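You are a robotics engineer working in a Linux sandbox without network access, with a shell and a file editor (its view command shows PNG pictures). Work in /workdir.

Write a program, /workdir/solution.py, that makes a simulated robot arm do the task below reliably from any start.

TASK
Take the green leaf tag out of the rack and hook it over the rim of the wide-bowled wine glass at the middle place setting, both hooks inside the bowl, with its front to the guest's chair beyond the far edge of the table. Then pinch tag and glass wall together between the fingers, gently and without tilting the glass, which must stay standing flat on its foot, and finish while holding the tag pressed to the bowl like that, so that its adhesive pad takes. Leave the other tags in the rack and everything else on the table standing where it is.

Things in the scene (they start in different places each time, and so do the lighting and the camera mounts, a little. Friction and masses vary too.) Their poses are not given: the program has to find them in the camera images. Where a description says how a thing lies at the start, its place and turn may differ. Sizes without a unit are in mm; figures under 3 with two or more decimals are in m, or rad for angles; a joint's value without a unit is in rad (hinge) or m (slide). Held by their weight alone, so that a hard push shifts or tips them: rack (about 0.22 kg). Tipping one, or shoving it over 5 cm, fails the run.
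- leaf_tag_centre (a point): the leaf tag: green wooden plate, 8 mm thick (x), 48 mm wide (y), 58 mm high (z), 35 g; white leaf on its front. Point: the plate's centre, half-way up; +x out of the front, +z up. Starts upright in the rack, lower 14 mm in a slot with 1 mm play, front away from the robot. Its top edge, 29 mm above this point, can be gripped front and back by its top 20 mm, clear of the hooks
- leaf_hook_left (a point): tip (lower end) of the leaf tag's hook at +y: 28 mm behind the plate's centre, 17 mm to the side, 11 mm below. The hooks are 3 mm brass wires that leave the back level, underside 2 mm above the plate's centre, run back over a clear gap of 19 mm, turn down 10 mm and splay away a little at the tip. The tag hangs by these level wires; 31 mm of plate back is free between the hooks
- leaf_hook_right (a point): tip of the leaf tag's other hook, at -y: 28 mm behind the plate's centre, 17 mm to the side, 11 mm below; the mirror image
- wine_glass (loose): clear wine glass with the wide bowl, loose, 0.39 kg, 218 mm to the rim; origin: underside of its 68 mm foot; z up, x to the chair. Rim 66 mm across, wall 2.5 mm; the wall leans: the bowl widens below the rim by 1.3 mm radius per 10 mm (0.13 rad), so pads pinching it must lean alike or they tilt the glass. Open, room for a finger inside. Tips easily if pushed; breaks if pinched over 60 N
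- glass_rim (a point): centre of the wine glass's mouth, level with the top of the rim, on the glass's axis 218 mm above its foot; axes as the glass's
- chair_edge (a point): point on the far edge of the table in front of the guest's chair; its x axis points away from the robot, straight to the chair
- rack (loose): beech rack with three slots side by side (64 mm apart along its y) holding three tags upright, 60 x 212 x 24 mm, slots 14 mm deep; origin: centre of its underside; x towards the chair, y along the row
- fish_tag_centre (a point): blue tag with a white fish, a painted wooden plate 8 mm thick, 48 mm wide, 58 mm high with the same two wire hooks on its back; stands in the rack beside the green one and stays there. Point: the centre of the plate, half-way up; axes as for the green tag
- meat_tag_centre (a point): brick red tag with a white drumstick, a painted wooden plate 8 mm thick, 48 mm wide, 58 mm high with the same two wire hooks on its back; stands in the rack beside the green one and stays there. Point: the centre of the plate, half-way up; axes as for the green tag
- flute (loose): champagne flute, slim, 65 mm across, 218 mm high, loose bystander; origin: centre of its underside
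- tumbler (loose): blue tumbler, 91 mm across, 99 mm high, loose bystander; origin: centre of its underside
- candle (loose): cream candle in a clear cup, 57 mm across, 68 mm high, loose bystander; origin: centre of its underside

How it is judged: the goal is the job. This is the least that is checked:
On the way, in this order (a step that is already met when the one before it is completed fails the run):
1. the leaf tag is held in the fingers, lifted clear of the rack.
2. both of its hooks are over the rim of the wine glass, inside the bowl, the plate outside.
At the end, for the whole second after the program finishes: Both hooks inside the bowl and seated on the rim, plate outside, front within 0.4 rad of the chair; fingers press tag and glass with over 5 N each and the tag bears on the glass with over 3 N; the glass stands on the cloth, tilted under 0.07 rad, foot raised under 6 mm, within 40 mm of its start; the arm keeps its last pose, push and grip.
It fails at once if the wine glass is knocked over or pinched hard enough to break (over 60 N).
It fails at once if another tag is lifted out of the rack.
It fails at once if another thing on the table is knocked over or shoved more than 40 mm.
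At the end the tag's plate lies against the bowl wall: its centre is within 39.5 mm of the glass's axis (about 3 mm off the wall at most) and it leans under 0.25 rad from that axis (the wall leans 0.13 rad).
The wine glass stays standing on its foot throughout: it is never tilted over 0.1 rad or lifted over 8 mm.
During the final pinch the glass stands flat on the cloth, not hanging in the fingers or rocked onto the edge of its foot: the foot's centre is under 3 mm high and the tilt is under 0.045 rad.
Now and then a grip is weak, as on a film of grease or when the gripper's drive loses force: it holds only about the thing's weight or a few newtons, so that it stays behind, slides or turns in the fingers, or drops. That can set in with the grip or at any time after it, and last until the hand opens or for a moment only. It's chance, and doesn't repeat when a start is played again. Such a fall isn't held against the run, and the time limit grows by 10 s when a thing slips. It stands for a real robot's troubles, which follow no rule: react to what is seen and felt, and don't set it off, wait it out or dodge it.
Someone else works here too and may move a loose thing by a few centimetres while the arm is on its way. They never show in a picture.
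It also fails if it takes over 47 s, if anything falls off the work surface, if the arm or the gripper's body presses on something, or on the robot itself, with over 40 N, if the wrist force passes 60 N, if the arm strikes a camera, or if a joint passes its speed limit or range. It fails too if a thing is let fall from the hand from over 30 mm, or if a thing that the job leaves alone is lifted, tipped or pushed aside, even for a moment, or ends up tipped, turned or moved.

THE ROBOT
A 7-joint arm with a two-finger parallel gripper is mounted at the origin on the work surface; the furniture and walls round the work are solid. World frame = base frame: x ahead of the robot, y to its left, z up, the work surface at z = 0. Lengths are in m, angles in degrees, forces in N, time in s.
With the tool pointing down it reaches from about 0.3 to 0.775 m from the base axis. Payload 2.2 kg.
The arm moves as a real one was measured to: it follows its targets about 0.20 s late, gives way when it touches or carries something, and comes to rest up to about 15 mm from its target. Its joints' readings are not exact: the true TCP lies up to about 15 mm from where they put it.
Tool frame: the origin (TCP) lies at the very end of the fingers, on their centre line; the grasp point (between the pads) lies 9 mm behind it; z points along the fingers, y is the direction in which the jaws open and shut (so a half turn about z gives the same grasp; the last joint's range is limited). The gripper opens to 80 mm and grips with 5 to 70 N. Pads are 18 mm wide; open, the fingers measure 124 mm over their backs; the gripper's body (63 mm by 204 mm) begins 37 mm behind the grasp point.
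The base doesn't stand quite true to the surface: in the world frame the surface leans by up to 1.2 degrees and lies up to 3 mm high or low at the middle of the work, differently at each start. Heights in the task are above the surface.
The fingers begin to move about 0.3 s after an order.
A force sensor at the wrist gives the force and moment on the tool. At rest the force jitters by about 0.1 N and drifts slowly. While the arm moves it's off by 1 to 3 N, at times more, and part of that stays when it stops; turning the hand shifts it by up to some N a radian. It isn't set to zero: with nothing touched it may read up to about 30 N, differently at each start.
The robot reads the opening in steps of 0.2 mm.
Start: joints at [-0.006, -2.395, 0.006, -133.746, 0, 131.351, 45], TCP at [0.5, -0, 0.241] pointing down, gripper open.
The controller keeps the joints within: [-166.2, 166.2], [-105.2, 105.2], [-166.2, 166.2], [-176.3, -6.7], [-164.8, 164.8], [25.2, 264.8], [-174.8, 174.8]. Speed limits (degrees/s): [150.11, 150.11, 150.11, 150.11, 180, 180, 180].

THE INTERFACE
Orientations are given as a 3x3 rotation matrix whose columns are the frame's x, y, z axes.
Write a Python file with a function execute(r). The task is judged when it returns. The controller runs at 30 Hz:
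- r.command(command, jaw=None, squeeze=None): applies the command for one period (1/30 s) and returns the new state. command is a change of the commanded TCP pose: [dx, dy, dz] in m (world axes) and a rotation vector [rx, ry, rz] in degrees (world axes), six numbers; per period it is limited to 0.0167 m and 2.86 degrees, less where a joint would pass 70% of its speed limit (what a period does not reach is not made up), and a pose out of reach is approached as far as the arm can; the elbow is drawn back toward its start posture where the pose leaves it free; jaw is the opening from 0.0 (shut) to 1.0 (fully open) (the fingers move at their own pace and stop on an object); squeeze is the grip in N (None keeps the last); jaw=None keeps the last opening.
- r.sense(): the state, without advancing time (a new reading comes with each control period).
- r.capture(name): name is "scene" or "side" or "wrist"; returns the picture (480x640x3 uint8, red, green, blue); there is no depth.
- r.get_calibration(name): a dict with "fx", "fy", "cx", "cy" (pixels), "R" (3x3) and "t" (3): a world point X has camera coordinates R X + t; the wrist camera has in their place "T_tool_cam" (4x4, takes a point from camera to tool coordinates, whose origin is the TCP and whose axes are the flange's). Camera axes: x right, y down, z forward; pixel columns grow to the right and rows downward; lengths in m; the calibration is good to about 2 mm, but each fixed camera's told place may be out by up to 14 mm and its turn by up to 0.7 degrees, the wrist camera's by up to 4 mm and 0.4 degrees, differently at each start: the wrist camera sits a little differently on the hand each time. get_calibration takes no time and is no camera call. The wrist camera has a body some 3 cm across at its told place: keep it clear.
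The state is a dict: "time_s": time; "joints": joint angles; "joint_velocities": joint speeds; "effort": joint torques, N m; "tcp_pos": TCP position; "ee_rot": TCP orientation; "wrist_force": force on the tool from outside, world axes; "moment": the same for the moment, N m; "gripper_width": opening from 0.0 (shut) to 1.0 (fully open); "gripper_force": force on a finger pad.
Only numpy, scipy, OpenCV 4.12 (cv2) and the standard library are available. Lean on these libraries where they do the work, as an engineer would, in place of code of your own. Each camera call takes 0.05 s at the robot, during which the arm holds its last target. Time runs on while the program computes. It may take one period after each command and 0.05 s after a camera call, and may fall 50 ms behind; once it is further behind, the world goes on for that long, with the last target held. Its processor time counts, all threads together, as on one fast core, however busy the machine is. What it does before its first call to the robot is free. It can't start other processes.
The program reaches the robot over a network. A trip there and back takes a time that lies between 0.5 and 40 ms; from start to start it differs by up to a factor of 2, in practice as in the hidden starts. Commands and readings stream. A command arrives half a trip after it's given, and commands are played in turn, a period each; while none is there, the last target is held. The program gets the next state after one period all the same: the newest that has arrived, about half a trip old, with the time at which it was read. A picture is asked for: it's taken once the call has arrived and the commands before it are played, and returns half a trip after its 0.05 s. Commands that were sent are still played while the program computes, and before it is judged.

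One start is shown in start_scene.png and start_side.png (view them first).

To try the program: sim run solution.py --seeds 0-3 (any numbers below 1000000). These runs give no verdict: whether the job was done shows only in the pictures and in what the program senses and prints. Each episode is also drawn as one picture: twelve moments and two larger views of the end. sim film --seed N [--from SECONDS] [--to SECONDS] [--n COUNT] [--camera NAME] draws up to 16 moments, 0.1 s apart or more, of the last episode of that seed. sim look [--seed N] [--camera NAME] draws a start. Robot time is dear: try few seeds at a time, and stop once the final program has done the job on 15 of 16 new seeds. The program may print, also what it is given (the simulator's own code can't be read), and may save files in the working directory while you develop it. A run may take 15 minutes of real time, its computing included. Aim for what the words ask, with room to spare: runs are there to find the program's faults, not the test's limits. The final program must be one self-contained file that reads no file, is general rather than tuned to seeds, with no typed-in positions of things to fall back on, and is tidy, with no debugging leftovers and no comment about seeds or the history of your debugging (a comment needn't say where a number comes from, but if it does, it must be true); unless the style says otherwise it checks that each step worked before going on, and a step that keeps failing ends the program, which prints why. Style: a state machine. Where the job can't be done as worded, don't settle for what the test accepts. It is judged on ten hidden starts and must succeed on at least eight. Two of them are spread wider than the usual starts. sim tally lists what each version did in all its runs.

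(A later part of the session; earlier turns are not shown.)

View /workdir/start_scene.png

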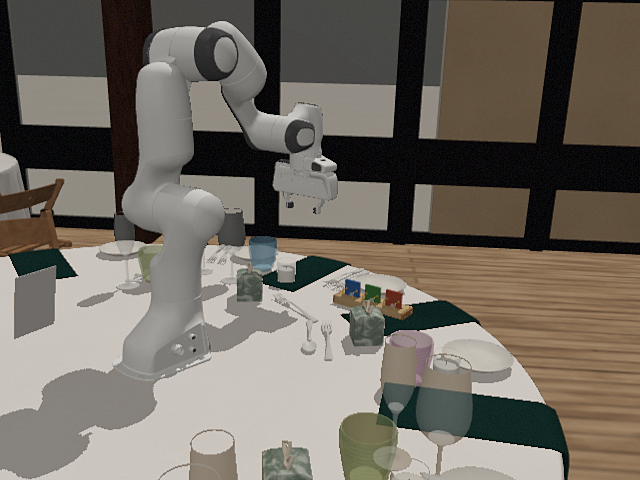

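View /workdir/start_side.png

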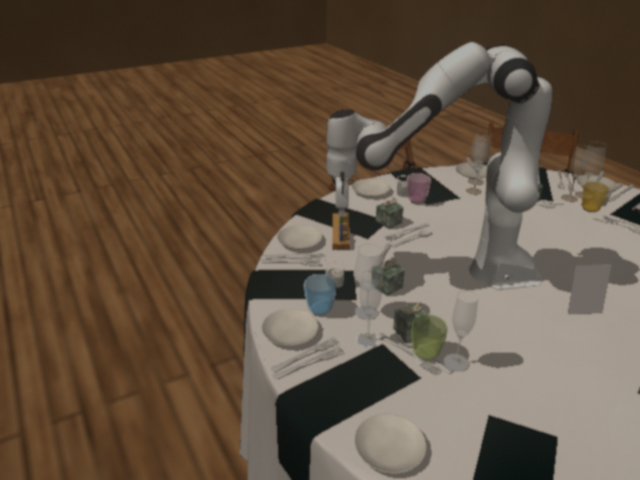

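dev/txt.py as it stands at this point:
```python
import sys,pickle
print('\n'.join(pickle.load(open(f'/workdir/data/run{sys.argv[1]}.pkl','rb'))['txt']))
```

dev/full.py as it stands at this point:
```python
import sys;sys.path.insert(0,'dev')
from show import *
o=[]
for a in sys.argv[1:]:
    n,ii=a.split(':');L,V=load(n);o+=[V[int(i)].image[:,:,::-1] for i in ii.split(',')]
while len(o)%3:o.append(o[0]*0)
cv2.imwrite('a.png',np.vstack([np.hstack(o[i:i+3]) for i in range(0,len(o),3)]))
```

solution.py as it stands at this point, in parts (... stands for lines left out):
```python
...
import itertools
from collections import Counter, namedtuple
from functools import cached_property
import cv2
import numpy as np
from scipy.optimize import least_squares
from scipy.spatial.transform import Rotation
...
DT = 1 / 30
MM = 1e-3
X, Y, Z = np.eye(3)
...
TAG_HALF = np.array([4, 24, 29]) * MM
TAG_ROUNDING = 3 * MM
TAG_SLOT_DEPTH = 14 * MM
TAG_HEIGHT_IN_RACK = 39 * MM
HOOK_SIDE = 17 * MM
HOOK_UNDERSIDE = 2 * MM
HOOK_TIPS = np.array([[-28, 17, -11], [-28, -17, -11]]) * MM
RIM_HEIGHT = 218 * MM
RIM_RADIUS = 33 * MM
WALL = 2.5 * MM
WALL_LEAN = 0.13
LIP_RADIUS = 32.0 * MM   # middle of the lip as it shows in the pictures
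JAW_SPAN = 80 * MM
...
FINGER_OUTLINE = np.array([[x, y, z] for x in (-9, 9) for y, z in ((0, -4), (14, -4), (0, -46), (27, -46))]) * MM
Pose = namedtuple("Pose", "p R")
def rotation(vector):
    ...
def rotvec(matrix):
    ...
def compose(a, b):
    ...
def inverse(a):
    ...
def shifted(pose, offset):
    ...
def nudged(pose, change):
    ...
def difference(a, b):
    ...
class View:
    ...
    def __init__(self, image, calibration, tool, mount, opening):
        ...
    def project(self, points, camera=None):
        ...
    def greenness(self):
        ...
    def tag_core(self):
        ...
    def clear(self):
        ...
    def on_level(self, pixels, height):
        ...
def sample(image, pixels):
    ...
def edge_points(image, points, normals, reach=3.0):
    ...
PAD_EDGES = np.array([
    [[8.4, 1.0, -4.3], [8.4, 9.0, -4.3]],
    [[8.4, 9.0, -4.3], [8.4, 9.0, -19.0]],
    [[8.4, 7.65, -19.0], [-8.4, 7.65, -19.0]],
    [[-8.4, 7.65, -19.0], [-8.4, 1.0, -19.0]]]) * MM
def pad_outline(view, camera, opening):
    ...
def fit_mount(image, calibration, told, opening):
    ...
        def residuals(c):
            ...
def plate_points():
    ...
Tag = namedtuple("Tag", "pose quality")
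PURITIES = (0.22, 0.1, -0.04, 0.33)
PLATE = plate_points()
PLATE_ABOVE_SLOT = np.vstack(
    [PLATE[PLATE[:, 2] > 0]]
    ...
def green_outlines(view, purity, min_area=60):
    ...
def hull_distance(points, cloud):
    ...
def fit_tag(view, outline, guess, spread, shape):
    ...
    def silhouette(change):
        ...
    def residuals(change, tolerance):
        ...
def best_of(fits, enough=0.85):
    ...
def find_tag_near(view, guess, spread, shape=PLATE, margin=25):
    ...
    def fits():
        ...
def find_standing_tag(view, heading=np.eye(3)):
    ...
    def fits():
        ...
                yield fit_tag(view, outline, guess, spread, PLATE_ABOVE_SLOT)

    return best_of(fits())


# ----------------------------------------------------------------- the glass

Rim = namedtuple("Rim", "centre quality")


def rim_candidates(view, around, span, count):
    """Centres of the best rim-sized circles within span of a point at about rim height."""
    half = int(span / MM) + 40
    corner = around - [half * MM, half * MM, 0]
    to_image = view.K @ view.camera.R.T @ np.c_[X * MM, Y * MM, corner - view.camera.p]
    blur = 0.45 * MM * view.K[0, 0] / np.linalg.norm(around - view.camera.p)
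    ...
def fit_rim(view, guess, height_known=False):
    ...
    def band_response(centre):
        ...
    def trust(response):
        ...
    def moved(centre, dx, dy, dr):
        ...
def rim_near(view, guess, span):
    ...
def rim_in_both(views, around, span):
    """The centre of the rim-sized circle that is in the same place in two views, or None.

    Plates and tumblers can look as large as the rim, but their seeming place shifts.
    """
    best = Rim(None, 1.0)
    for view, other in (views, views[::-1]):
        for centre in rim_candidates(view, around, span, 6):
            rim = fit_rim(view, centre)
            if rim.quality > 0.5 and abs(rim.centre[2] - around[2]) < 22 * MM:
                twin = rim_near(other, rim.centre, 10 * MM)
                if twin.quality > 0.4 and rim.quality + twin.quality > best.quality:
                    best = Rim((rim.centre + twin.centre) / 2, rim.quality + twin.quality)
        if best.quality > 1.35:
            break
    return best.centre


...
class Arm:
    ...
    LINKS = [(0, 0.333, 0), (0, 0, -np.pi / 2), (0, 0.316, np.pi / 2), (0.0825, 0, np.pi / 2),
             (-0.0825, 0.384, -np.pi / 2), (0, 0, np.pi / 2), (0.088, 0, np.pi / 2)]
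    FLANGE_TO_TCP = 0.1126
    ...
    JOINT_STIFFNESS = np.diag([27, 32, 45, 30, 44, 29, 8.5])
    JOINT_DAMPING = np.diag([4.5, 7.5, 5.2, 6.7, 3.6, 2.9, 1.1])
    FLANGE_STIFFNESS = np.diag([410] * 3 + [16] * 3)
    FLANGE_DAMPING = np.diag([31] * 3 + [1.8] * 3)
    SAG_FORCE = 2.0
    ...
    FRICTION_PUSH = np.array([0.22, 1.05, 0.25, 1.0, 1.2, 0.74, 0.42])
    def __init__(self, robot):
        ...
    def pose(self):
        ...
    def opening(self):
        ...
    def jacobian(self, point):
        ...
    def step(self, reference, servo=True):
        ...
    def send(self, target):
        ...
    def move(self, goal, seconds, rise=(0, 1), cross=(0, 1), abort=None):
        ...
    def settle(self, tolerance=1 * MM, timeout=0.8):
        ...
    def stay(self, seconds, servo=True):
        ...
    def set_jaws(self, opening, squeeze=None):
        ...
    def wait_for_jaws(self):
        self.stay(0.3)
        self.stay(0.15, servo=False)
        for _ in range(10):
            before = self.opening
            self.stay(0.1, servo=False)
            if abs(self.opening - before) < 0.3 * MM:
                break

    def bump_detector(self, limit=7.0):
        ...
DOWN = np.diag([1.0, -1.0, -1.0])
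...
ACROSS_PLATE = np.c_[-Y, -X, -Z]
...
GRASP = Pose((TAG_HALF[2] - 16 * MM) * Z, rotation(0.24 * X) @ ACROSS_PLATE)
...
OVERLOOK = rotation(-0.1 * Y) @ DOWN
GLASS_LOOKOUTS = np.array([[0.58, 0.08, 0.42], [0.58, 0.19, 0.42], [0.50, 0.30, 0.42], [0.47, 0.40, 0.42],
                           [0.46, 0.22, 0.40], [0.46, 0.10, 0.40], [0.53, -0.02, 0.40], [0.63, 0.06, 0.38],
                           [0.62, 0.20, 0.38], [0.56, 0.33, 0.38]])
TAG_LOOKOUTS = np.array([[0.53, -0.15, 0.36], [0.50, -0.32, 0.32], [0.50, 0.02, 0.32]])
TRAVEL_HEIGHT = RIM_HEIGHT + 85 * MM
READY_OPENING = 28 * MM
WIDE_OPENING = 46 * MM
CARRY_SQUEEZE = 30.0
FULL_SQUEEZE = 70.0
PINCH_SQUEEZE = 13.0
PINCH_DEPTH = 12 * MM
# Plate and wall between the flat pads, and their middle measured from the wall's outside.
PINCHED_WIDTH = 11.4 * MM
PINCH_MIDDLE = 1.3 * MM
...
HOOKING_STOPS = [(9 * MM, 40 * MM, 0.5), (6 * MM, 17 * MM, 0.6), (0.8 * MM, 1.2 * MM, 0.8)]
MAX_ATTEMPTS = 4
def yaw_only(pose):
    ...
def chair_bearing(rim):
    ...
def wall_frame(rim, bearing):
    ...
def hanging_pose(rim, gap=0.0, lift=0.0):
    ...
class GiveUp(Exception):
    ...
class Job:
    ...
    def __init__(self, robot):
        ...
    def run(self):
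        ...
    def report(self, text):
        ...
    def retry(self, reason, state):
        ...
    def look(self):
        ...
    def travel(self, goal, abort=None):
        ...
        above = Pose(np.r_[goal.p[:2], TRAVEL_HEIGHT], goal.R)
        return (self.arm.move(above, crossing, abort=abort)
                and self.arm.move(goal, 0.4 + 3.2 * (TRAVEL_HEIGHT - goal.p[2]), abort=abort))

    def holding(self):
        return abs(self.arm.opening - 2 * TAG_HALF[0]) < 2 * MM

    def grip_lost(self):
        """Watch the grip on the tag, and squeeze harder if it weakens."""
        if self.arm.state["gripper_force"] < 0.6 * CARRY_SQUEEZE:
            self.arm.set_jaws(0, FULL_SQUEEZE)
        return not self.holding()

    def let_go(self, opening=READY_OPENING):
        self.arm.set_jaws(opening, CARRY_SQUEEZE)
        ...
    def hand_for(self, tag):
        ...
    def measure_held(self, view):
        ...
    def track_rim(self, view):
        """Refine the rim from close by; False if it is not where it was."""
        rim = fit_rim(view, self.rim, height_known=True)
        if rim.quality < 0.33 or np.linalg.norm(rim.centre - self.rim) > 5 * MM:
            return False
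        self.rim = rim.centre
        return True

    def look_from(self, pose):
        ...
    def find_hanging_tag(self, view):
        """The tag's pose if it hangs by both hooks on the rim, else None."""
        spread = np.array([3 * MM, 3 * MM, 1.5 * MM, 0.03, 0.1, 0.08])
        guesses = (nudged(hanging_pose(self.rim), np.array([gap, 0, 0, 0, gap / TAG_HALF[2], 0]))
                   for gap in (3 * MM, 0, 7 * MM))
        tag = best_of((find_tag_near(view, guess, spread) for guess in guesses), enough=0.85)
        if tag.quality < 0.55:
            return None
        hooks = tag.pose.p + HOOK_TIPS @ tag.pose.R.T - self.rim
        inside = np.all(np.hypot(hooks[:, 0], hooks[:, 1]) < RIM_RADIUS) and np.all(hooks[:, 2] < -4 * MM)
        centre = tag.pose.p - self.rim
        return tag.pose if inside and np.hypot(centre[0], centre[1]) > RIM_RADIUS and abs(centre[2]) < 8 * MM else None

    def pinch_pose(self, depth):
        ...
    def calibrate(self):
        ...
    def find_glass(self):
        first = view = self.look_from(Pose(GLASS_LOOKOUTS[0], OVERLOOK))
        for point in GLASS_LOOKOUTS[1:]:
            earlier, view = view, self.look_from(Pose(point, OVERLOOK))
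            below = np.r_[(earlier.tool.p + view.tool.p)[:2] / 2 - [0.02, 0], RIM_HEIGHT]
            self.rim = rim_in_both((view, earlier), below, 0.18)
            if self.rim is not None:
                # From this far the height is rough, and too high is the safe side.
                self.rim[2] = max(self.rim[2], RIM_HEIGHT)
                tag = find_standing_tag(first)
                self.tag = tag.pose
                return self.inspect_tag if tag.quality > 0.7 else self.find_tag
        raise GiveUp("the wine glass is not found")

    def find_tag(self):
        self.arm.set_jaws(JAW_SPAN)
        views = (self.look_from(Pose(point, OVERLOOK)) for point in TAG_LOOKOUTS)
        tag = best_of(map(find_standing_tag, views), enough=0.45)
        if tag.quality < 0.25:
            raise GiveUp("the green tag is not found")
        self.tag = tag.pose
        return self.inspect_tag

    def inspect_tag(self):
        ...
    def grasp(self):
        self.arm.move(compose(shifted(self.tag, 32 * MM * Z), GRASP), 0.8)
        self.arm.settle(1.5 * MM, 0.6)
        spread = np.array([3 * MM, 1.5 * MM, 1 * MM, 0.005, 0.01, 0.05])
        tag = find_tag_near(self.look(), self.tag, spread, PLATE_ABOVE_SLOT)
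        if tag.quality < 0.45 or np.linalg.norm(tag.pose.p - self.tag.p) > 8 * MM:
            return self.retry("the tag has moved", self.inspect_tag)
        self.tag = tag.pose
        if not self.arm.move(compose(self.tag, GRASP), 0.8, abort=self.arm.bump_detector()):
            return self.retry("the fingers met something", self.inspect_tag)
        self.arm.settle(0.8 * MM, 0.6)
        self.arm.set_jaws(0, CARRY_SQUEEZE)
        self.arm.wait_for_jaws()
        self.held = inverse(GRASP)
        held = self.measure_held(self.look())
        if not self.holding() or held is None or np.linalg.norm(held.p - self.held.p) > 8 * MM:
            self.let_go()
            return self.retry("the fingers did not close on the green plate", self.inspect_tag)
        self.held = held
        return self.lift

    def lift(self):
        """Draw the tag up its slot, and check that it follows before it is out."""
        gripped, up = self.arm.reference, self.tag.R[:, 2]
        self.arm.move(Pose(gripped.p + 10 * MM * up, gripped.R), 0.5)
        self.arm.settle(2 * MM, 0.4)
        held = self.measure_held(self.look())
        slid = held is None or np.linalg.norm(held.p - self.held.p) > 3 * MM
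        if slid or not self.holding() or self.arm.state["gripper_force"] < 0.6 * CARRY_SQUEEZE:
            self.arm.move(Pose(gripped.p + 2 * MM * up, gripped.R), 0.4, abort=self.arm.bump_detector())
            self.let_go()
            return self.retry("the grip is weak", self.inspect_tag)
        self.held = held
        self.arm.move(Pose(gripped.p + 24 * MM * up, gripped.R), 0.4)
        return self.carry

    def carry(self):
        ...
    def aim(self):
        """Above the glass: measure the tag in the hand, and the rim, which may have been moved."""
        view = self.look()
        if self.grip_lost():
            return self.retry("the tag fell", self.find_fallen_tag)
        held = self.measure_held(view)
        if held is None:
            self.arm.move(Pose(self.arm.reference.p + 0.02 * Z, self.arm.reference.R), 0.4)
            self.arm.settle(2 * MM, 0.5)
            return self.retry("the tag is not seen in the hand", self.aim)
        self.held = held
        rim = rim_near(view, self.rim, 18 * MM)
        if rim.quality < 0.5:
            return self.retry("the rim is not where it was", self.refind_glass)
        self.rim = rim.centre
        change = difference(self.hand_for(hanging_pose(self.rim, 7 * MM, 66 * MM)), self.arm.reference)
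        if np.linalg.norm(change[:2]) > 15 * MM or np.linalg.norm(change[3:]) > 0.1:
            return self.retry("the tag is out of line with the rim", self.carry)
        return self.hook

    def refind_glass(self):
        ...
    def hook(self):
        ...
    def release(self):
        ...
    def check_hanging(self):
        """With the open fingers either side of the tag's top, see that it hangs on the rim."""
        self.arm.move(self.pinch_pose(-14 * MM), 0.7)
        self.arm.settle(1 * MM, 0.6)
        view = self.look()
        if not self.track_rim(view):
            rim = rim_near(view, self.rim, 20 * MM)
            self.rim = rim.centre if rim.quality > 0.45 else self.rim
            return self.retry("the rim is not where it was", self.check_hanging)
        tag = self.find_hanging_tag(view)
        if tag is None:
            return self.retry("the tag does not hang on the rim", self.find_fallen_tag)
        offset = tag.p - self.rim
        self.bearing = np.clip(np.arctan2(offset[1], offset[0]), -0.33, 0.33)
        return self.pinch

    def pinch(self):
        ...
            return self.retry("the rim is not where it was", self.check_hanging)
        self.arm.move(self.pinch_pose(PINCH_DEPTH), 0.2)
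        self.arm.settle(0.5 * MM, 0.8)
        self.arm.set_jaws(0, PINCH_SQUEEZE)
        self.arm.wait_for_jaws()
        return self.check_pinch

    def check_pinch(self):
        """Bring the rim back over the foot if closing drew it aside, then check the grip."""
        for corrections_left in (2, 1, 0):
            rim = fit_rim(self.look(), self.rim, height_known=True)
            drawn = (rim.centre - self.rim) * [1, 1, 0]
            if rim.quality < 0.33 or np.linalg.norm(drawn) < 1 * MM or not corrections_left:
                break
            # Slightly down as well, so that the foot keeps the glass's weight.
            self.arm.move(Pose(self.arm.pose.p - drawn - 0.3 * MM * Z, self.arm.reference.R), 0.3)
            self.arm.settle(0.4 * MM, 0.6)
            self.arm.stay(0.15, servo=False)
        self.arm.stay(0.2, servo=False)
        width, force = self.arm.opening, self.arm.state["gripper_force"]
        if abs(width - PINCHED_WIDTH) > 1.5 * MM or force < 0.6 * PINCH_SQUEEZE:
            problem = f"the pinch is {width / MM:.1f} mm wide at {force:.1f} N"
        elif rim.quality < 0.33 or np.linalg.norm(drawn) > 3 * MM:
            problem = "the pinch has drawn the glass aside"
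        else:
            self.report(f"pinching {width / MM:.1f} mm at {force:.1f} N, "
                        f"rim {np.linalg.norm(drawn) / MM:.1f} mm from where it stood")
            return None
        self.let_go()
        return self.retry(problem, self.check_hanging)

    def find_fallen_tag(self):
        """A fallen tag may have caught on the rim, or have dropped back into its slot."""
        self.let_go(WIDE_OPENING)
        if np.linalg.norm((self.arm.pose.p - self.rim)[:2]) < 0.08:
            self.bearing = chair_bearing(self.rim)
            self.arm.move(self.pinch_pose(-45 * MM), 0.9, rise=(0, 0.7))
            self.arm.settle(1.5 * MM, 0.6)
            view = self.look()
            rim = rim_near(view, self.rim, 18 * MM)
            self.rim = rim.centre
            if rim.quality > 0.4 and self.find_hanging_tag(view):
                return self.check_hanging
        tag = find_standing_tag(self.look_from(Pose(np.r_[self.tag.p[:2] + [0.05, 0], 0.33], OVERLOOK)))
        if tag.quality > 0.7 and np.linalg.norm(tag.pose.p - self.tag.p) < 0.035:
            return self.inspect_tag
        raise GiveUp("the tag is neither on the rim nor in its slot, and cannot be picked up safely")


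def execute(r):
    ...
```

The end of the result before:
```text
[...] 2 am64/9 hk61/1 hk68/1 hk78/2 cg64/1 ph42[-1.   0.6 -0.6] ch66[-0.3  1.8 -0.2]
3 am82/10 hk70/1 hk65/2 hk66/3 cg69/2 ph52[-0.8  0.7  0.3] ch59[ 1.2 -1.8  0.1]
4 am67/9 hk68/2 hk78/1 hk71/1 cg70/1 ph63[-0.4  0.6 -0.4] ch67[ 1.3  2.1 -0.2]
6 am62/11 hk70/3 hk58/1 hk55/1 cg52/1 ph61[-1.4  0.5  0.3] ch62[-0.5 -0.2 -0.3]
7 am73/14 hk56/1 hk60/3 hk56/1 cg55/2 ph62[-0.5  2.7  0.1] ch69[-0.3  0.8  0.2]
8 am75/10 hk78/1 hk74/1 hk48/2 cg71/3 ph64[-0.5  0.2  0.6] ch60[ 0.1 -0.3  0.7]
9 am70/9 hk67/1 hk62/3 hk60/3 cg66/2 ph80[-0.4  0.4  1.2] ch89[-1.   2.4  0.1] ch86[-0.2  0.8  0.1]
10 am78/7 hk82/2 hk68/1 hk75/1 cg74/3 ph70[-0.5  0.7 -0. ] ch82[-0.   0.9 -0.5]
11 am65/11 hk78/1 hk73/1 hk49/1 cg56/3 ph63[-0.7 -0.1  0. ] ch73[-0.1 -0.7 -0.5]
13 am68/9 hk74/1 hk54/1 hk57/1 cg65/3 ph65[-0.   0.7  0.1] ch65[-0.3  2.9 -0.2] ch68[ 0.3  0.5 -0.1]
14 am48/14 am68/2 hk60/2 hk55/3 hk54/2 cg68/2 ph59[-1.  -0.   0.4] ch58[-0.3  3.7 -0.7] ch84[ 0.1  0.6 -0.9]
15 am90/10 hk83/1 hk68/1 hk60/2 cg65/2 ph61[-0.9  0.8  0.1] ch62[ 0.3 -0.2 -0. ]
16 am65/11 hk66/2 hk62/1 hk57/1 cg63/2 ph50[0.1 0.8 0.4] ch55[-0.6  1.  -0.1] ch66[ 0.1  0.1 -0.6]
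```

```bash
cd /workdir; python3 - <<'E'
s=open('solution.py').read()
def rep(a,b):
    global s
    assert s.count(a)>=1,a
    s=s.replace(a,b)
rep("rim_near(view, self.rim, 18 * MM)","rim_near(view, self.rim, 22 * MM)")
rep("rim.quality < 0.33 or np.linalg.norm(rim.centre - self.rim) > 5 * MM","rim.quality < RIM_TRACKED or np.linalg.norm(rim.centre - self.rim) > 5.5 * MM")
rep('Rim = namedtuple("Rim", "centre quality")\n','Rim = namedtuple("Rim", "centre quality")\nRIM_TRACKED = 0.3   # least quality of a fit that starts from a known place\n')
a=s.index('    def check_pinch');b=s.index('    def find_fallen_tag')
s=s[:a]+'''    def rim_drawn(self):
        """How far the rim is, sideways, from where it stood; None if it is not seen."""
        rim = fit_rim(self.look(), self.rim, height_known=True)
        return (rim.centre - self.rim) * [1, 1, 0] if rim.quality >= RIM_TRACKED else None

    def check_pinch(self):
        """Bring the rim back over the foot if closing drew it aside, then check the grip."""
        drawn = self.rim_drawn()
        for _ in range(2):
            if drawn is None or np.linalg.norm(drawn) < 1 * MM:
                break
            # Slightly down as well, so that the foot keeps the glass's weight.
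            self.arm.move(Pose(self.arm.pose.p - drawn - 0.3 * MM * Z, self.arm.reference.R), 0.3)
            self.arm.settle(0.4 * MM, 0.6)
            self.arm.stay(0.15, servo=False)
            drawn = self.rim_drawn()
        self.arm.stay(0.2, servo=False)
        width, force = self.arm.opening, self.arm.state["gripper_force"]
        summary = f"the pinch is {width / MM:.1f} mm wide at {force:.1f} N, the rim " + (
            "not seen" if drawn is None else f"{np.linalg.norm(drawn) / MM:.1f} mm from where it stood")
        upright = drawn is not None and np.linalg.norm(drawn) < 3 * MM
        if upright and abs(width - PINCHED_WIDTH) < 1.5 * MM and force > 0.6 * PINCH_SQUEEZE:
            self.report(summary)
            return None
        next_state = self.retry(summary, self.check_hanging)
        self.let_go()
        return next_state

'''+s[b:]
open('solution.py','w').write(s)
E
cat > dev/f1.py <<'E'

_G0=GRASP;_o={k:getattr(Job,k) for k in('grasp','carry','inspect_tag')}
def grasp(self):
    global GRASP
    if not hasattr(self,'_a'):
        self._a=1
        if _MOVE:self.tag=shifted(self.tag,np.array([.012,.025,0]))
    GRASP=Pose(_G0.p+_SL*Z,rotation(_ROT*X)@_G0.R)
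    try:return _o['grasp'](self)
    finally:GRASP=_G0
def carry(self):
    if not hasattr(self,'_b'):
        self._b=1;self.held=inverse(_G0)
        if _MOVE:self.rim=self.rim+[.03,-.025,0]
    return _o['carry'](self)
Job.grasp=grasp;Job.carry=carry
E
cat > dev/f2.py <<'E'

_oh=Job.hook
def hook(self):
    if not hasattr(self,'_c'):
        self._c=1;self.arm.move(self.hand_for(hanging_pose(self.rim,9*MM,40*MM)),.5);self.arm.settle();self.arm.set_jaws(.0095);self.arm.stay(.5);self.arm.set_jaws(0,30)
    return _oh(self)
Job.hook=hook
E
(cat solution.py dev/rec.py dev/f1.py; echo "_MOVE=1;_ROT=.35;_SL=.006") > dev/devrun.py; sim run dev/devrun.py --seeds 22
(cat solution.py dev/rec.py dev/f1.py; echo "_MOVE=0;_ROT=-.3;_SL=.009") > dev/devrun.py; sim run dev/devrun.py --seeds 23
cat solution.py dev/rec.py dev/f2.py > dev/devrun.py; sim run dev/devrun.py --seeds 24; for n in 22 23 24; do python3 dev/txt.py $n | awk '/held|>>>|err/' | cut -c1-75; done
```

```text
seed 22: ran (36.85 s, 2.02 s of it while the program computed)
  peaks (forces smoothed over 0.04 s; joint_speed as a share of its limit): {'wrist_N': 2.63, 'joint_speed': 0.67}
  printed:
      8.4 s  grasp: the tag has moved
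     19.5 s  aim: the rim is not where it was
     35.2 s  the pinch is 11.1 mm wide at 12.4 N, the rim 0.5 mm from where it stood
     35.2 s  done: holding the tag pressed to the bowl
    saved 22 gf [0, 30]
seed 22 drawn, picture: /workdir/pics/film_26_22.png
1 run
seed 23: ran (34.78 s, 1.38 s of it while the program computed)
  peaks (forces smoothed over 0.04 s; joint_speed as a share of its limit): {'wrist_N': 5.55, 'joint_speed': 0.33}
  printed:
     13.2 s  lift: the grip is weak
     22.8 s  aim: the tag is out of line with the rim
     33.2 s  the pinch is 11.5 mm wide at 12.3 N, the rim 0.7 mm from where it stood
     33.2 s  done: holding the tag pressed to the bowl
    saved 23 gf [0, 1, 2, 3, 7, 14, 22, 30]
seed 23 drawn, picture: /workdir/pics/film_27_23.png
1 run
seed 24: ran (36.48 s, 1.52 s of it while the program computed)
  peaks (forces smoothed over 0.04 s; joint_speed as a share of its limit): {'wrist_N': 11.03, 'joint_speed': 0.29}
  printed:
     17.7 s  hook: the tag fell
     22.5 s  pinch: the fingers met something
     23.8 s  check_hanging: the tag does not hang on the rim
     27.5 s  check_hanging: the tag does not hang on the rim
     31.2 s  check_hanging: the tag does not hang on the rim
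     34.8 s  giving up in check_hanging: the tag does not hang on the rim
    saved 24 gf [0, 30]
seed 24 drawn, picture: /workdir/pics/film_28_24.png
1 run
0 2.0 find_glass err [-0.8 -0.3  1.  -0.  -0.1 -0. ] F [ -6.3 -15.7 -27.7] 
1 3.1 find_glass err [ 0.2 -0.7 -1.7 -0.   0.1 -0.1] F [ -7.1 -16.4 -28.2] 
2 6.8 inspect_tag err [ 0.9 -0.2  1.2  0.  -0.1 -0.2] F [ -6.4 -15.9 -27.5]
3 8.4 grasp err [ 1.2  0.6  1.4 -0.1 -0.1  0.2] F [ -6.8 -15.7 -27.8] w 28.
>>>> grasp: the tag has moved
4 10.1 inspect_tag err [-0.7 -1.  -0.   0.1 -0.  -0.2] F [ -6.  -15.6 -27.8
5 11.7 grasp err [ 1.7  1.6  0.1 -0.1 -0.1  0.2] F [ -6.4 -15.6 -27.8] w 28
6 13.9 grasp err [ 0.4 -0.1  0.3  0.  -0.  -0.1] F [ -6.7 -15.3 -28.1] w 7.
     held [ 0.3  5.1 -1.6] [ 0.  -0.1 -0.1]
7 15.1 lift err [ 0.5 -0.5 -0.1 -0.  -0.1  0. ] F [ -6.7 -15.3 -28.2] w 7.6
     held [ 0.3 -2.2 -7.4] [-20.2  -0.1  -0.2]
8 19.5 aim err [ 0.5 -2.3 -0.9  0.1  0.1 -0.3] F [ -7.1 -15.  -28.1] w 7.6 
     held [ 0.2 -2.5 -8.1] [-20.5  -0.1  -0.1]
>>>> aim: the rim is not where it was
9 20.9 refind_glass err [-0.3 -0.5 -0.8 -0.1  0.1  0. ] F [ -6.9 -15.8 -28.
10 21.9 refind_glass err [-1.   1.2 -2.1  0.1  0.2  0.1] F [ -6.4 -15.8 -27
11 23.8 aim err [ 0.9 -1.3  0.8  0.  -0.1 -0.1] F [ -6.5 -15.7 -28.1] w 7.6
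     held [ 0.3 -2.9 -7.7] [-20.7  -0.2  -0.1]
12 25.0 hook err [ 0.1 -0.3  0.5 -0.  -0.1  0. ] F [ -6.6 -15.6 -28. ] w 7.
     held [ 0.2 -3.3 -7.5] [-20.9  -0.2  -0.2]
13 26.2 hook err [ 0.   0.1 -0.4 -0.   0.   0. ] F [ -6.4 -15.5 -27.6] w 7.
     held [ 0.3 -2.6 -8. ] [-20.1  -0.2  -0.1]
14 27.4 hook err [-0.  -0.2 -0.2 -0.   0.1 -0. ] F [ -6.4 -15.8 -28. ] w 7.
     held [ 0.3 -2.5 -8. ] [-20.4  -0.2  -0.2]
15 30.4 check_hanging err [ 0.9 -0.6  1.   0.8  0.  -0.1] F [ -5.8 -15.4 -2
16 32.0 pinch err [-0.2 -0.4 -0.2  0.4  0.3 -0.4] F [ -6.7 -16.4 -28. ] w 4
17 33.8 check_pinch err [ 0.1  0.2 -0.   0.1  0.1 -0.1] F [ -6.7 -16.1 -27.
18 35.0 check_pinch err [-0.4  0.1  0.3  0.1  0.  -0.1] F [ -7.  -15.8 -27.
>>>> the pinch is 11.1 mm wide at 12.4 N, the rim 0.5 mm from where it stoo
>>>> done: holding the tag pressed to the bowl
0 1.9 find_glass err [-0.9 -0.5  0.5  0.  -0.2  0. ] F [-20.6  12.8  -2.4] 
1 3.0 find_glass err [-0.3 -1.1 -1.4 -0.1  0.1  0. ] F [-19.7  13.1  -2.1] 
2 7.1 inspect_tag err [ 0.5  0.2  1.3  0.1 -0.1 -0.1] F [-20.8  11.7  -2.2]
3 8.7 grasp err [ 0.6 -1.   1.1  0.  -0.1 -0.1] F [-20.9  12.4  -2.5] w 28.
4 10.8 grasp err [-0.4  0.  -0.2  0.1  0.1 -0. ] F [-20.8  11.8  -1.7] w 7.
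     held [ 0.1  4.1 -2.6] [ 1.7 -0.2  0.2]
5 11.6 lift err [ 1.1  0.3  1.  -0.  -0.1 -0. ] F [-20.7  11.9  -2.3] w 0.4
     held [ -0.4  17.2 -23.5] [17.7 -0.1  0.1]
>>>> lift: the grip is weak
6 14.9 inspect_tag err [-0.1  0.8 -1.  -0.1  0.1  0.1] F [-20.6  12.   -2.3
7 16.5 grasp err [ 0.2 -1.2  0.1  0.  -0.  -0.1] F [-20.6  11.9  -2.1] w 28
8 18.6 grasp err [-0.3 -0.1 -0.   0.   0.1  0. ] F [-21.   11.8  -2. ] w 7.
     held [ 0.1  3.1 -0.4] [ 0.2 -0.1  0.2]
9 19.4 lift err [ 0.5 -0.7  0.7 -0.  -0.1 -0. ] F [-20.6  12.   -2.6] w 7.6
     held [ 0.   9.1 -7.1] [17.4 -0.2  0.2]
10 22.8 aim err [ 0.2 -1.9  0.  -0.1  0.  -0.2] F [-20.9  11.7  -2.8] w 7.6
     held [ 0.1  9.3 -7.5] [17.6 -0.2  0. ]
>>>> aim: the tag is out of line with the rim
11 24.2 aim err [-0.2 -0.8 -0.7  0.1  0.1 -0.1] F [-20.3  12.1  -2.1] w 7.6
     held [ 0.1  9.2 -7.1] [17.7 -0.3 -0. ]
12 25.4 hook err [ 0.4 -0.5 -0.2 -0.   0.  -0. ] F [-20.8  11.6  -2.7] w 7.
     held [ 0.2  9.3 -7.2] [17.6 -0.3 -0.1]
13 26.6 hook err [ 0.2 -0.2  0.3  0.   0.  -0. ] F [-20.9  11.8  -2.1] w 7.
     held [ 0.2  9.2 -7.1] [17.7 -0.4 -0.1]
14 27.6 hook err [-0.   0.1  0.2 -0.   0.1  0.1] F [-21.1  11.8  -2.2] w 7.
     held [ 0.2  9.4 -7.3] [17.6 -0.4 -0.1]
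15 29.9 check_hanging err [ 0.6  0.1  0.5 -0.  -0.1  0. ] F [-20.1  11.8  -
16 31.4 pinch err [-0.4  0.1 -0.4 -0.   0.1  0.1] F [-20.5  11.8  -2. ] w 4
17 33.0 check_pinch err [ 0.4 -0.1 -0.1 -0.  -0.   0. ] F [-21.2  11.3  -1.
>>>> the pinch is 11.5 mm wide at 12.3 N, the rim 0.7 mm from where it stoo
>>>> done: holding the tag pressed to the bowl
0 2.0 find_glass err [-0.8 -0.3  1.  -0.  -0.1 -0. ] F [-3.5 -4.   6.8] w 8
1 3.1 find_glass err [ 0.2 -0.7 -1.7 -0.   0.1 -0.1] F [-3.1 -3.7  6.3] w 8
2 6.8 inspect_tag err [ 0.7 -0.3  1.2 -0.  -0.1 -0.2] F [-2.8 -3.3  5.8] w 
3 8.4 grasp err [ 1.1  0.4  0.5  0.  -0.1  0.2] F [-2.8 -3.3  6.7] w 28.0 g
4 10.4 grasp err [ 0.5 -0.1  0.5  0.1 -0.1 -0.1] F [-3.  -3.4  6.1] w 7.8 g
     held [ 0.1  2.6 -1.4] [-0.5 -0.2  0.1]
5 11.3 lift err [ 0.2 -0.8  0.2 -0.  -0.  -0.1] F [-2.9 -3.5  6.2] w 7.8 gf
     held [ 0.2  3.5 -2. ] [-0.3 -0.2  0.1]
6 15.3 aim err [ 0.3 -2.4 -0.4 -0.   0.1 -0.2] F [-2.3 -3.2  6.6] w 7.8 gf 
     held [ 0.3  4.  -2.3] [ 0.3 -0.2  0.2]
7 17.7 hook err [ 0.3  0.  -0.   0.  -0.   0. ] F [-2.6 -3.5  6.5] w 0.4 gf
>>>> hook: the tag fell
8 20.4 find_fallen_tag err [-0.2  0.   0.4  0.1 -0.   0. ] F [-2.6 -3.7  6.
9 21.9 check_hanging err [ 1.1  0.4  2.5  0.1 -0.2  0. ] F [-2.8 -3.3  9.5]
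>>>> pinch: the fingers met something
10 23.8 check_hanging err [ 0.2 -0.6  0.4 -0.1  0.   0. ] F [-1.1 -3.5 11.6
>>>> check_hanging: the tag does not hang on the rim
11 26.0 find_fallen_tag err [-0.9  0.1 -4.1 -0.2  0.4 -0. ] F [-3.  -3.2  7
12 27.5 check_hanging err [-0.4  0.1  0.   0.   0.  -0. ] F [-2.9 -3.   7.2
>>>> check_hanging: the tag does not hang on the rim
13 29.5 find_fallen_tag err [-0.6 -0.4 -0.9 -0.1  0.1  0. ] F [-2.6 -3.1  6
14 31.2 check_hanging err [ 0.6  0.1  1.4  0.1 -0.1 -0. ] F [-2.7 -3.6  8.5
>>>> check_hanging: the tag does not hang on the rim
15 33.2 find_fallen_tag err [-0.5 -0.3 -0.9 -0.   0.1 -0. ] F [-2.9 -3.2  6
16 34.8 check_hanging err [ 0.5  0.8  1.6  0.1 -0.1  0. ] F [-2.6 -3.6  8.6
>>>> giving up in check_hanging: the tag does not hang on the rim
```

```bash
cd /workdir; python3 dev/txt.py 24 | sed -n '/find_fallen/,$p' | cut -c1-75 | head -24; python3 dev/txt.py 23 | grep -A3 -E '^(4|5) ' | cut -c1-140;  python3 dev/full.py 24:8,9,10 22:14,15,18; python3 - <<'E'
import pickle,numpy as np
np.set_printoptions(precision=0,suppress=True)
for d in pickle.load(open('/workdir/data/run22.pkl','rb'))['views'][8:]:print(d['s']['joints'],d['rim']*1e3)
E
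```

View /workdir/a.png

```text
8 20.4 find_fallen_tag err [-0.2  0.   0.4  0.1 -0.   0. ] F [-2.6 -3.7  6.
     rim [500.6 224.5 232.2] 0.54
     rim [501.6 225.3 230.1] 0.71
     tag [547.9 222.2 223.7] [ 0.7 10.  -7.1] 0.99
9 21.9 check_hanging err [ 1.1  0.4  2.5  0.1 -0.2  0. ] F [-2.8 -3.3  9.5]
     rim [501.9 226.7 229.4] 0.71
     tag [549.  224.3 221.6] [ 0.  12.3 -6.3] 0.99
>>>> pinch: the fingers met something
10 23.8 check_hanging err [ 0.2 -0.6  0.4 -0.1  0.   0. ] F [-1.1 -3.5 11.6
     rim [498.7 229.1 228.9] 0.81
     tag [547.1 223.4 219.7] [ 3.4 14.9 -5.5] 0.93
>>>> check_hanging: the tag does not hang on the rim
11 26.0 find_fallen_tag err [-0.9  0.1 -4.1 -0.2  0.4 -0. ] F [-3.  -3.2  7
     rim [498.3 227.7 232.7] 0.62
     rim [498.3 227.7 232.7] 0.62
     tag [544.8 220.2 230. ] [ 3.5 11.4 -5. ] 0.66
     tag None
     tag [544.9 220.4 229.5] [ 3.5 11.6 -5. ] 0.68
12 27.5 check_hanging err [-0.4  0.1  0.   0.   0.  -0. ] F [-2.9 -3.   7.2
     rim [497.8 228.7 231.5] 0.58
     tag [545.4 221.9 225.3] [ 4.  12.9 -5.3] 0.68
     tag [544.5 220.8 227.4] [ 3.4 12.1 -5.4] 0.61
     tag [546.8 223.6 221.7] [ 4.8 14.6 -5.5] 0.93
>>>> check_hanging: the tag does not hang on the rim
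4 10.8 grasp err [-0.4  0.  -0.2  0.1  0.1 -0. ] F [-20.8  11.8  -1.7] w 7.8 gf 3.2
     tag [493.7 -95.   47. ] [  0.1  -2.  -10.8] 0.88
     held [ 0.1  4.1 -2.6] [ 1.7 -0.2  0.2]
5 11.6 lift err [ 1.1  0.3  1.  -0.  -0.1 -0. ] F [-20.7  11.9  -2.3] w 0.4 gf 0.0
     tag [495.2 -93.3  43.3] [ -0.6  -2.1 -10.9] 0.63
     tag [495.2 -91.8  54.4] [-19.5  -0.2 -11.2] 0.28
     tag [495.3 -92.8  43.6] [  1.1  -2.3 -10.8] 0.57
[  -6.    7.   23. -118.   12.  134.  144.] [540. 206. 218.]
[  -0.   -4.   12. -125.   43.  127.  120.] [540. 206. 218.]
[   2.    6.   10. -113.   40.  126.  122.] [540. 206. 218.]
[   9.    2.   10. -126.   46.  137.  119.] [502. 250. 204.]
[  10.    4.    8. -125.   47.  136.  117.] [503. 238. 219.]
[  11.    6.    7. -126.   49.  139.  114.] [502. 240. 219.]
[  11.    7.    7. -127.   50.  141.  113.] [502. 241. 219.]
[  23.    9.    2. -123.   -4.  138.  163.] [499. 245. 219.]
[  23.   12.    2. -122.   -3.  142.  150.] [504. 244. 219.]
[  24.   12.    1. -122.   -3.  142.  150.] [503. 245. 219.]
[  24.   12.    1. -122.   -3.  142.  150.] [503. 245. 219.]
```

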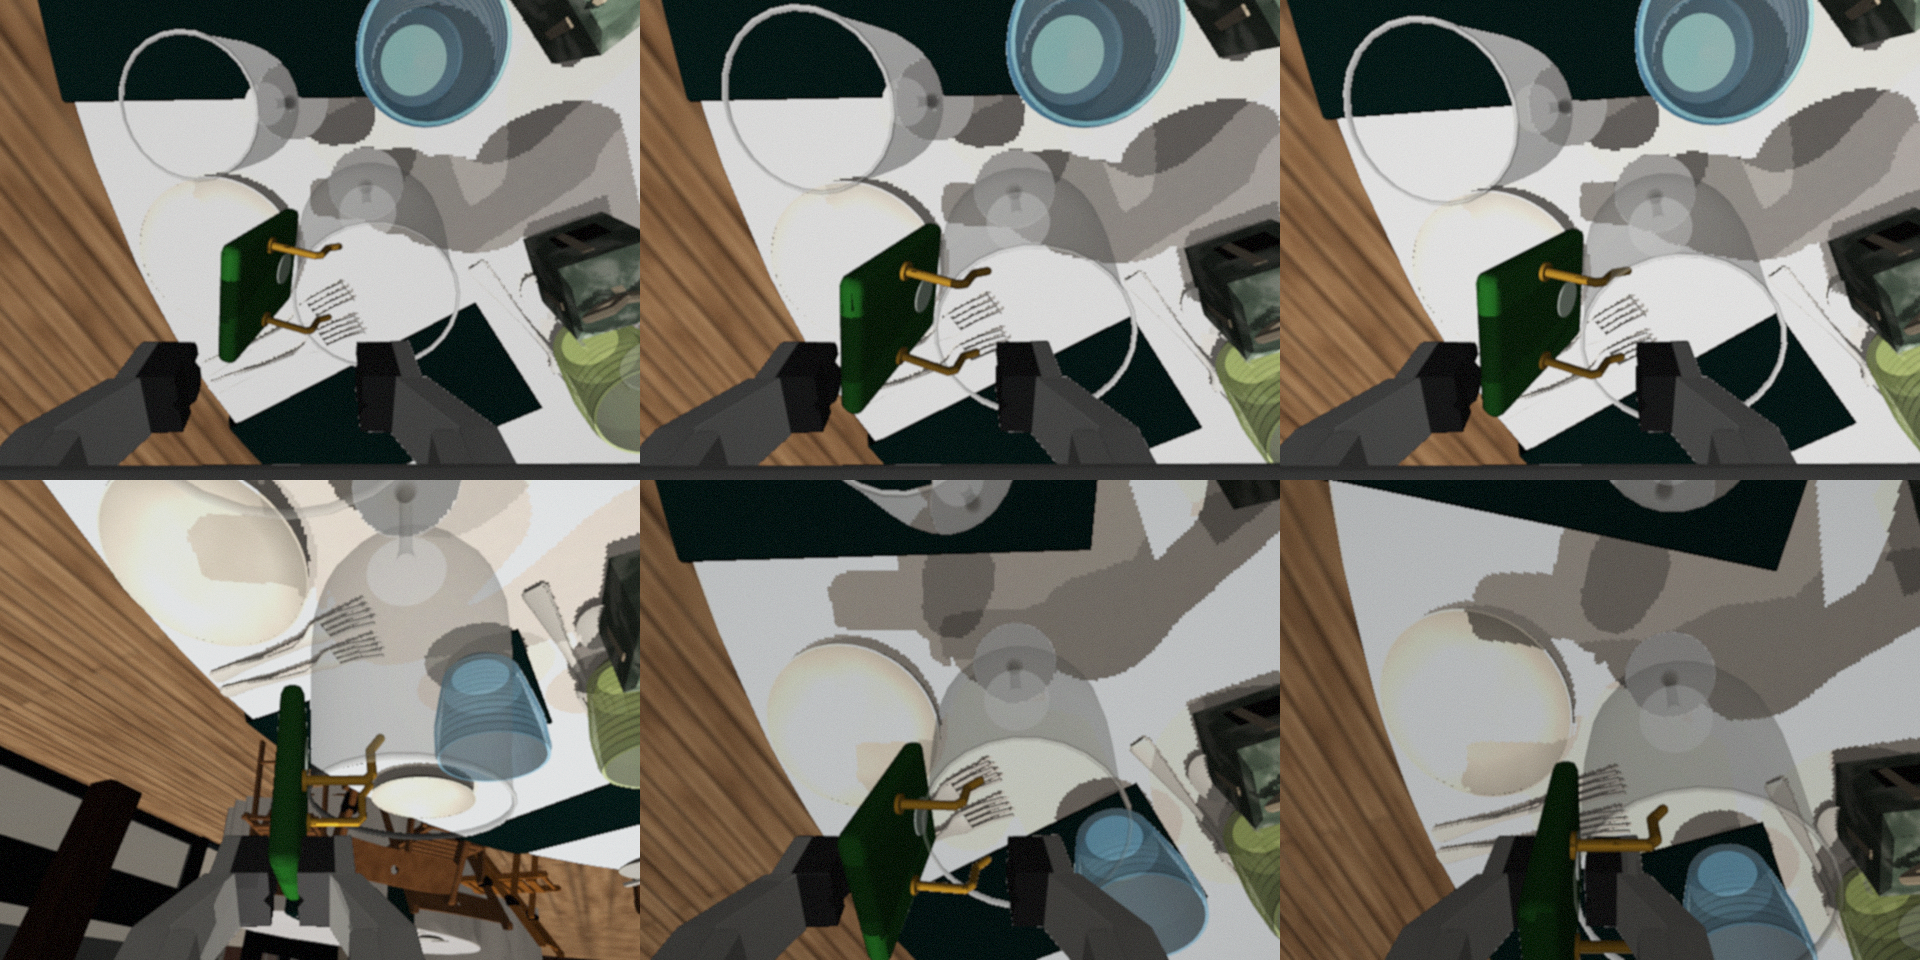

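```bash
cd /workdir; python3 - <<'E'
s=open('solution.py').read()
def rep(a,b):
    global s
    assert s.count(a)>=1,a
    s=s.replace(a,b)
rep("WIDE_OPENING = 46 * MM\n","WIDE_OPENING = 68 * MM   # clears the top of a tag that has slid out to the end of its hooks\n")
rep("abs(centre[2]) < 8 * MM","-12 * MM < centre[2] < 5 * MM")
rep("        self.arm.move(self.pinch_pose(-14 * MM), 0.7)\n","""        goal = self.pinch_pose(-14 * MM)
        seconds = 0.7 + max(0, np.linalg.norm(difference(goal, self.arm.reference)[3:]) - 0.25) * 1.5
        self.arm.move(goal, seconds)
""")
rep('''        self.held = held
        return self.lift
''','''        if self.grip_weak():
            self.let_go()
            return self.retry("the grip is weak", self.grasp)
        self.held = held
        return self.lift
''')
rep('''        if slid or not self.holding() or self.arm.state["gripper_force"] < 0.6 * CARRY_SQUEEZE:
            self.arm.move(Pose(gripped.p + 2 * MM * up, gripped.R), 0.4, abort=self.arm.bump_detector())
''','''        if slid or self.grip_weak() or not self.holding():
            if self.holding():
                self.arm.move(Pose(gripped.p + 3 * MM * up, gripped.R), 0.4, abort=self.arm.bump_detector())
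''')
rep('''    def grip_lost(self):
        """Watch the grip on the tag, and squeeze harder if it weakens."""
        if self.arm.state["gripper_force"] < 0.6 * CARRY_SQUEEZE:''','''    def grip_weak(self):
        return self.arm.state["gripper_force"] < 0.6 * CARRY_SQUEEZE

    def grip_lost(self):
        """Watch the grip on the tag, and squeeze harder if it weakens."""
        if self.grip_weak():''')
rep('''                # From this far the height is rough, and too high is the safe side.
                self.rim[2] = max(self.rim[2], RIM_HEIGHT)
''','')
rep('''                    best = Rim((rim.centre + twin.centre) / 2, rim.quality + twin.quality)
''','''                    # From afar the height is rough, and too high is the safe side.
                    middle = np.maximum((rim.centre + twin.centre) / 2, [-np.inf, -np.inf, around[2]])
                    best = Rim(middle, rim.quality + twin.quality)
''')
rep("        for _ in range(10):\n            before","        for _ in range(12):\n            before")
rep("for gap in (3 * MM, 0, 7 * MM))","for gap in (3 * MM, 9 * MM, 0))")
rep("np.array([gap, 0, 0, 0, gap / TAG_HALF[2], 0])","np.array([gap, 0, -0.6 * gap, 0, gap / TAG_HALF[2], 0])")
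open('solution.py','w').write(s)
E
cat solution.py dev/rec.py dev/f2.py > dev/devrun.py; sim run dev/devrun.py --seeds 24-25; for n in 25 26; do python3 dev/txt.py $n | sed -n '/find_fallen/,$p' | cut -c1-125; done; python3 dev/full.py 25:-3,-2,-1 26:-3,-2,-1
```

View /workdir/a.png

```text
seed 24: ran (28.55 s, 0.63 s of it while the program computed)
  peaks (forces smoothed over 0.04 s; joint_speed as a share of its limit): {'wrist_N': 2.02, 'joint_speed': 0.29}
  printed:
     17.9 s  hook: the tag fell
     27.0 s  the pinch is 11.5 mm wide at 12.5 N, the rim 0.4 mm from where it stood
     27.0 s  done: holding the tag pressed to the bowl
    saved 25 gf [0, 30]
seed 25: ran (27.58 s, 0.58 s of it while the program computed)
  peaks (forces smoothed over 0.04 s; joint_speed as a share of its limit): {'wrist_N': 2.17, 'joint_speed': 0.29}
  printed:
     17.7 s  hook: the tag fell
     26.0 s  the pinch is 11.1 mm wide at 12.1 N, the rim 0.8 mm from where it stood
     26.0 s  done: holding the tag pressed to the bowl
    saved 26 gf [0, 9, 30]
seed 24 drawn, picture: /workdir/pics/film_30_24.png
seed 25 drawn, picture: /workdir/pics/film_30_25.png
2 run
8 20.8 find_fallen_tag err [-0.2  0.1  0.4  0.1 -0.   0. ] F [-2.6 -3.1  6.2] w 68.1 gf 0.0
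     rim [501.2 225.  230.9] 0.65
     rim [501.6 225.4 230.1] 0.71
     rim [504.4 207.7 205. ] 0.43
     tag [548.2 223.  222.9] [ 0.6 10.1 -6.7] 0.99
9 22.2 check_hanging err [ 0.2 -0.1 -0.2 -0.   0.  -0. ] F [-2.5 -2.9  6.9] w 68.1 gf 0.0
     rim [501.1 226.5 229.5] 0.74
     tag [547.6 224.1 222.7] [ 0.5 10.4 -6.6] 0.98
10 23.9 pinch err [ 0.   0.3 -0.1 -0.   0.   0.1] F [-2.7 -2.9  6.8] w 68.1 gf 0.0
     rim [500.4 227.3 228.7] 0.62
11 25.6 check_pinch err [ 0.3 -0.3  0.2 -0.1 -0.   0. ] F [-2.4 -3.4  6.5] w 11.3 gf 12.6
     rim [500.8 226.2 228.3] 0.68
12 26.8 check_pinch err [ 0.2 -0.4  0.3  0.  -0.  -0. ] F [-2.1 -4.   7.4] w 11.5 gf 12.5
     rim [500.6 226.9 228.2] 0.71
>>>> the pinch is 11.5 mm wide at 12.5 N, the rim 0.4 mm from where it stood
>>>> done: holding the tag pressed to the bowl
8 20.6 find_fallen_tag err [-0.1 -0.3  0.5  0.  -0.   0. ] F [  1.1 -11.7   0.7] w 68.1 gf 0.0
     rim [499.9 255.  224.9] 0.82
     rim [499.9 255.  224.9] 0.82
     rim [505.8 274.2 201.5] 0.45
     tag [546.8 249.2 217.8] [ 0.  12.2 -8.9] 0.99
9 21.9 check_hanging err [ 0.1 -0.1 -0.1 -0.   0.  -0. ] F [  1.  -12.2   0.9] w 68.1 gf 0.0
     rim [499.3 256.  224.4] 0.73
     tag [546.  250.2 217.7] [ 0.1 12.3 -8.9] 0.99
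10 23.6 pinch err [ 0.3 -0.3  0.6 -0.1 -0.1 -0.1] F [  1.1 -12.2   1.9] w 68.1 gf 0.0
     rim [498.5 257.3 224.1] 0.71
11 25.8 check_pinch err [ 0.1 -0.   0.5 -0.  -0.   0.1] F [  1.2 -12.1   2. ] w 11.1 gf 12.1
     rim [498.5 256.4 224.5] 0.70
>>>> the pinch is 11.1 mm wide at 12.1 N, the rim 0.8 mm from where it stood
>>>> done: holding the tag pressed to the bowl
```

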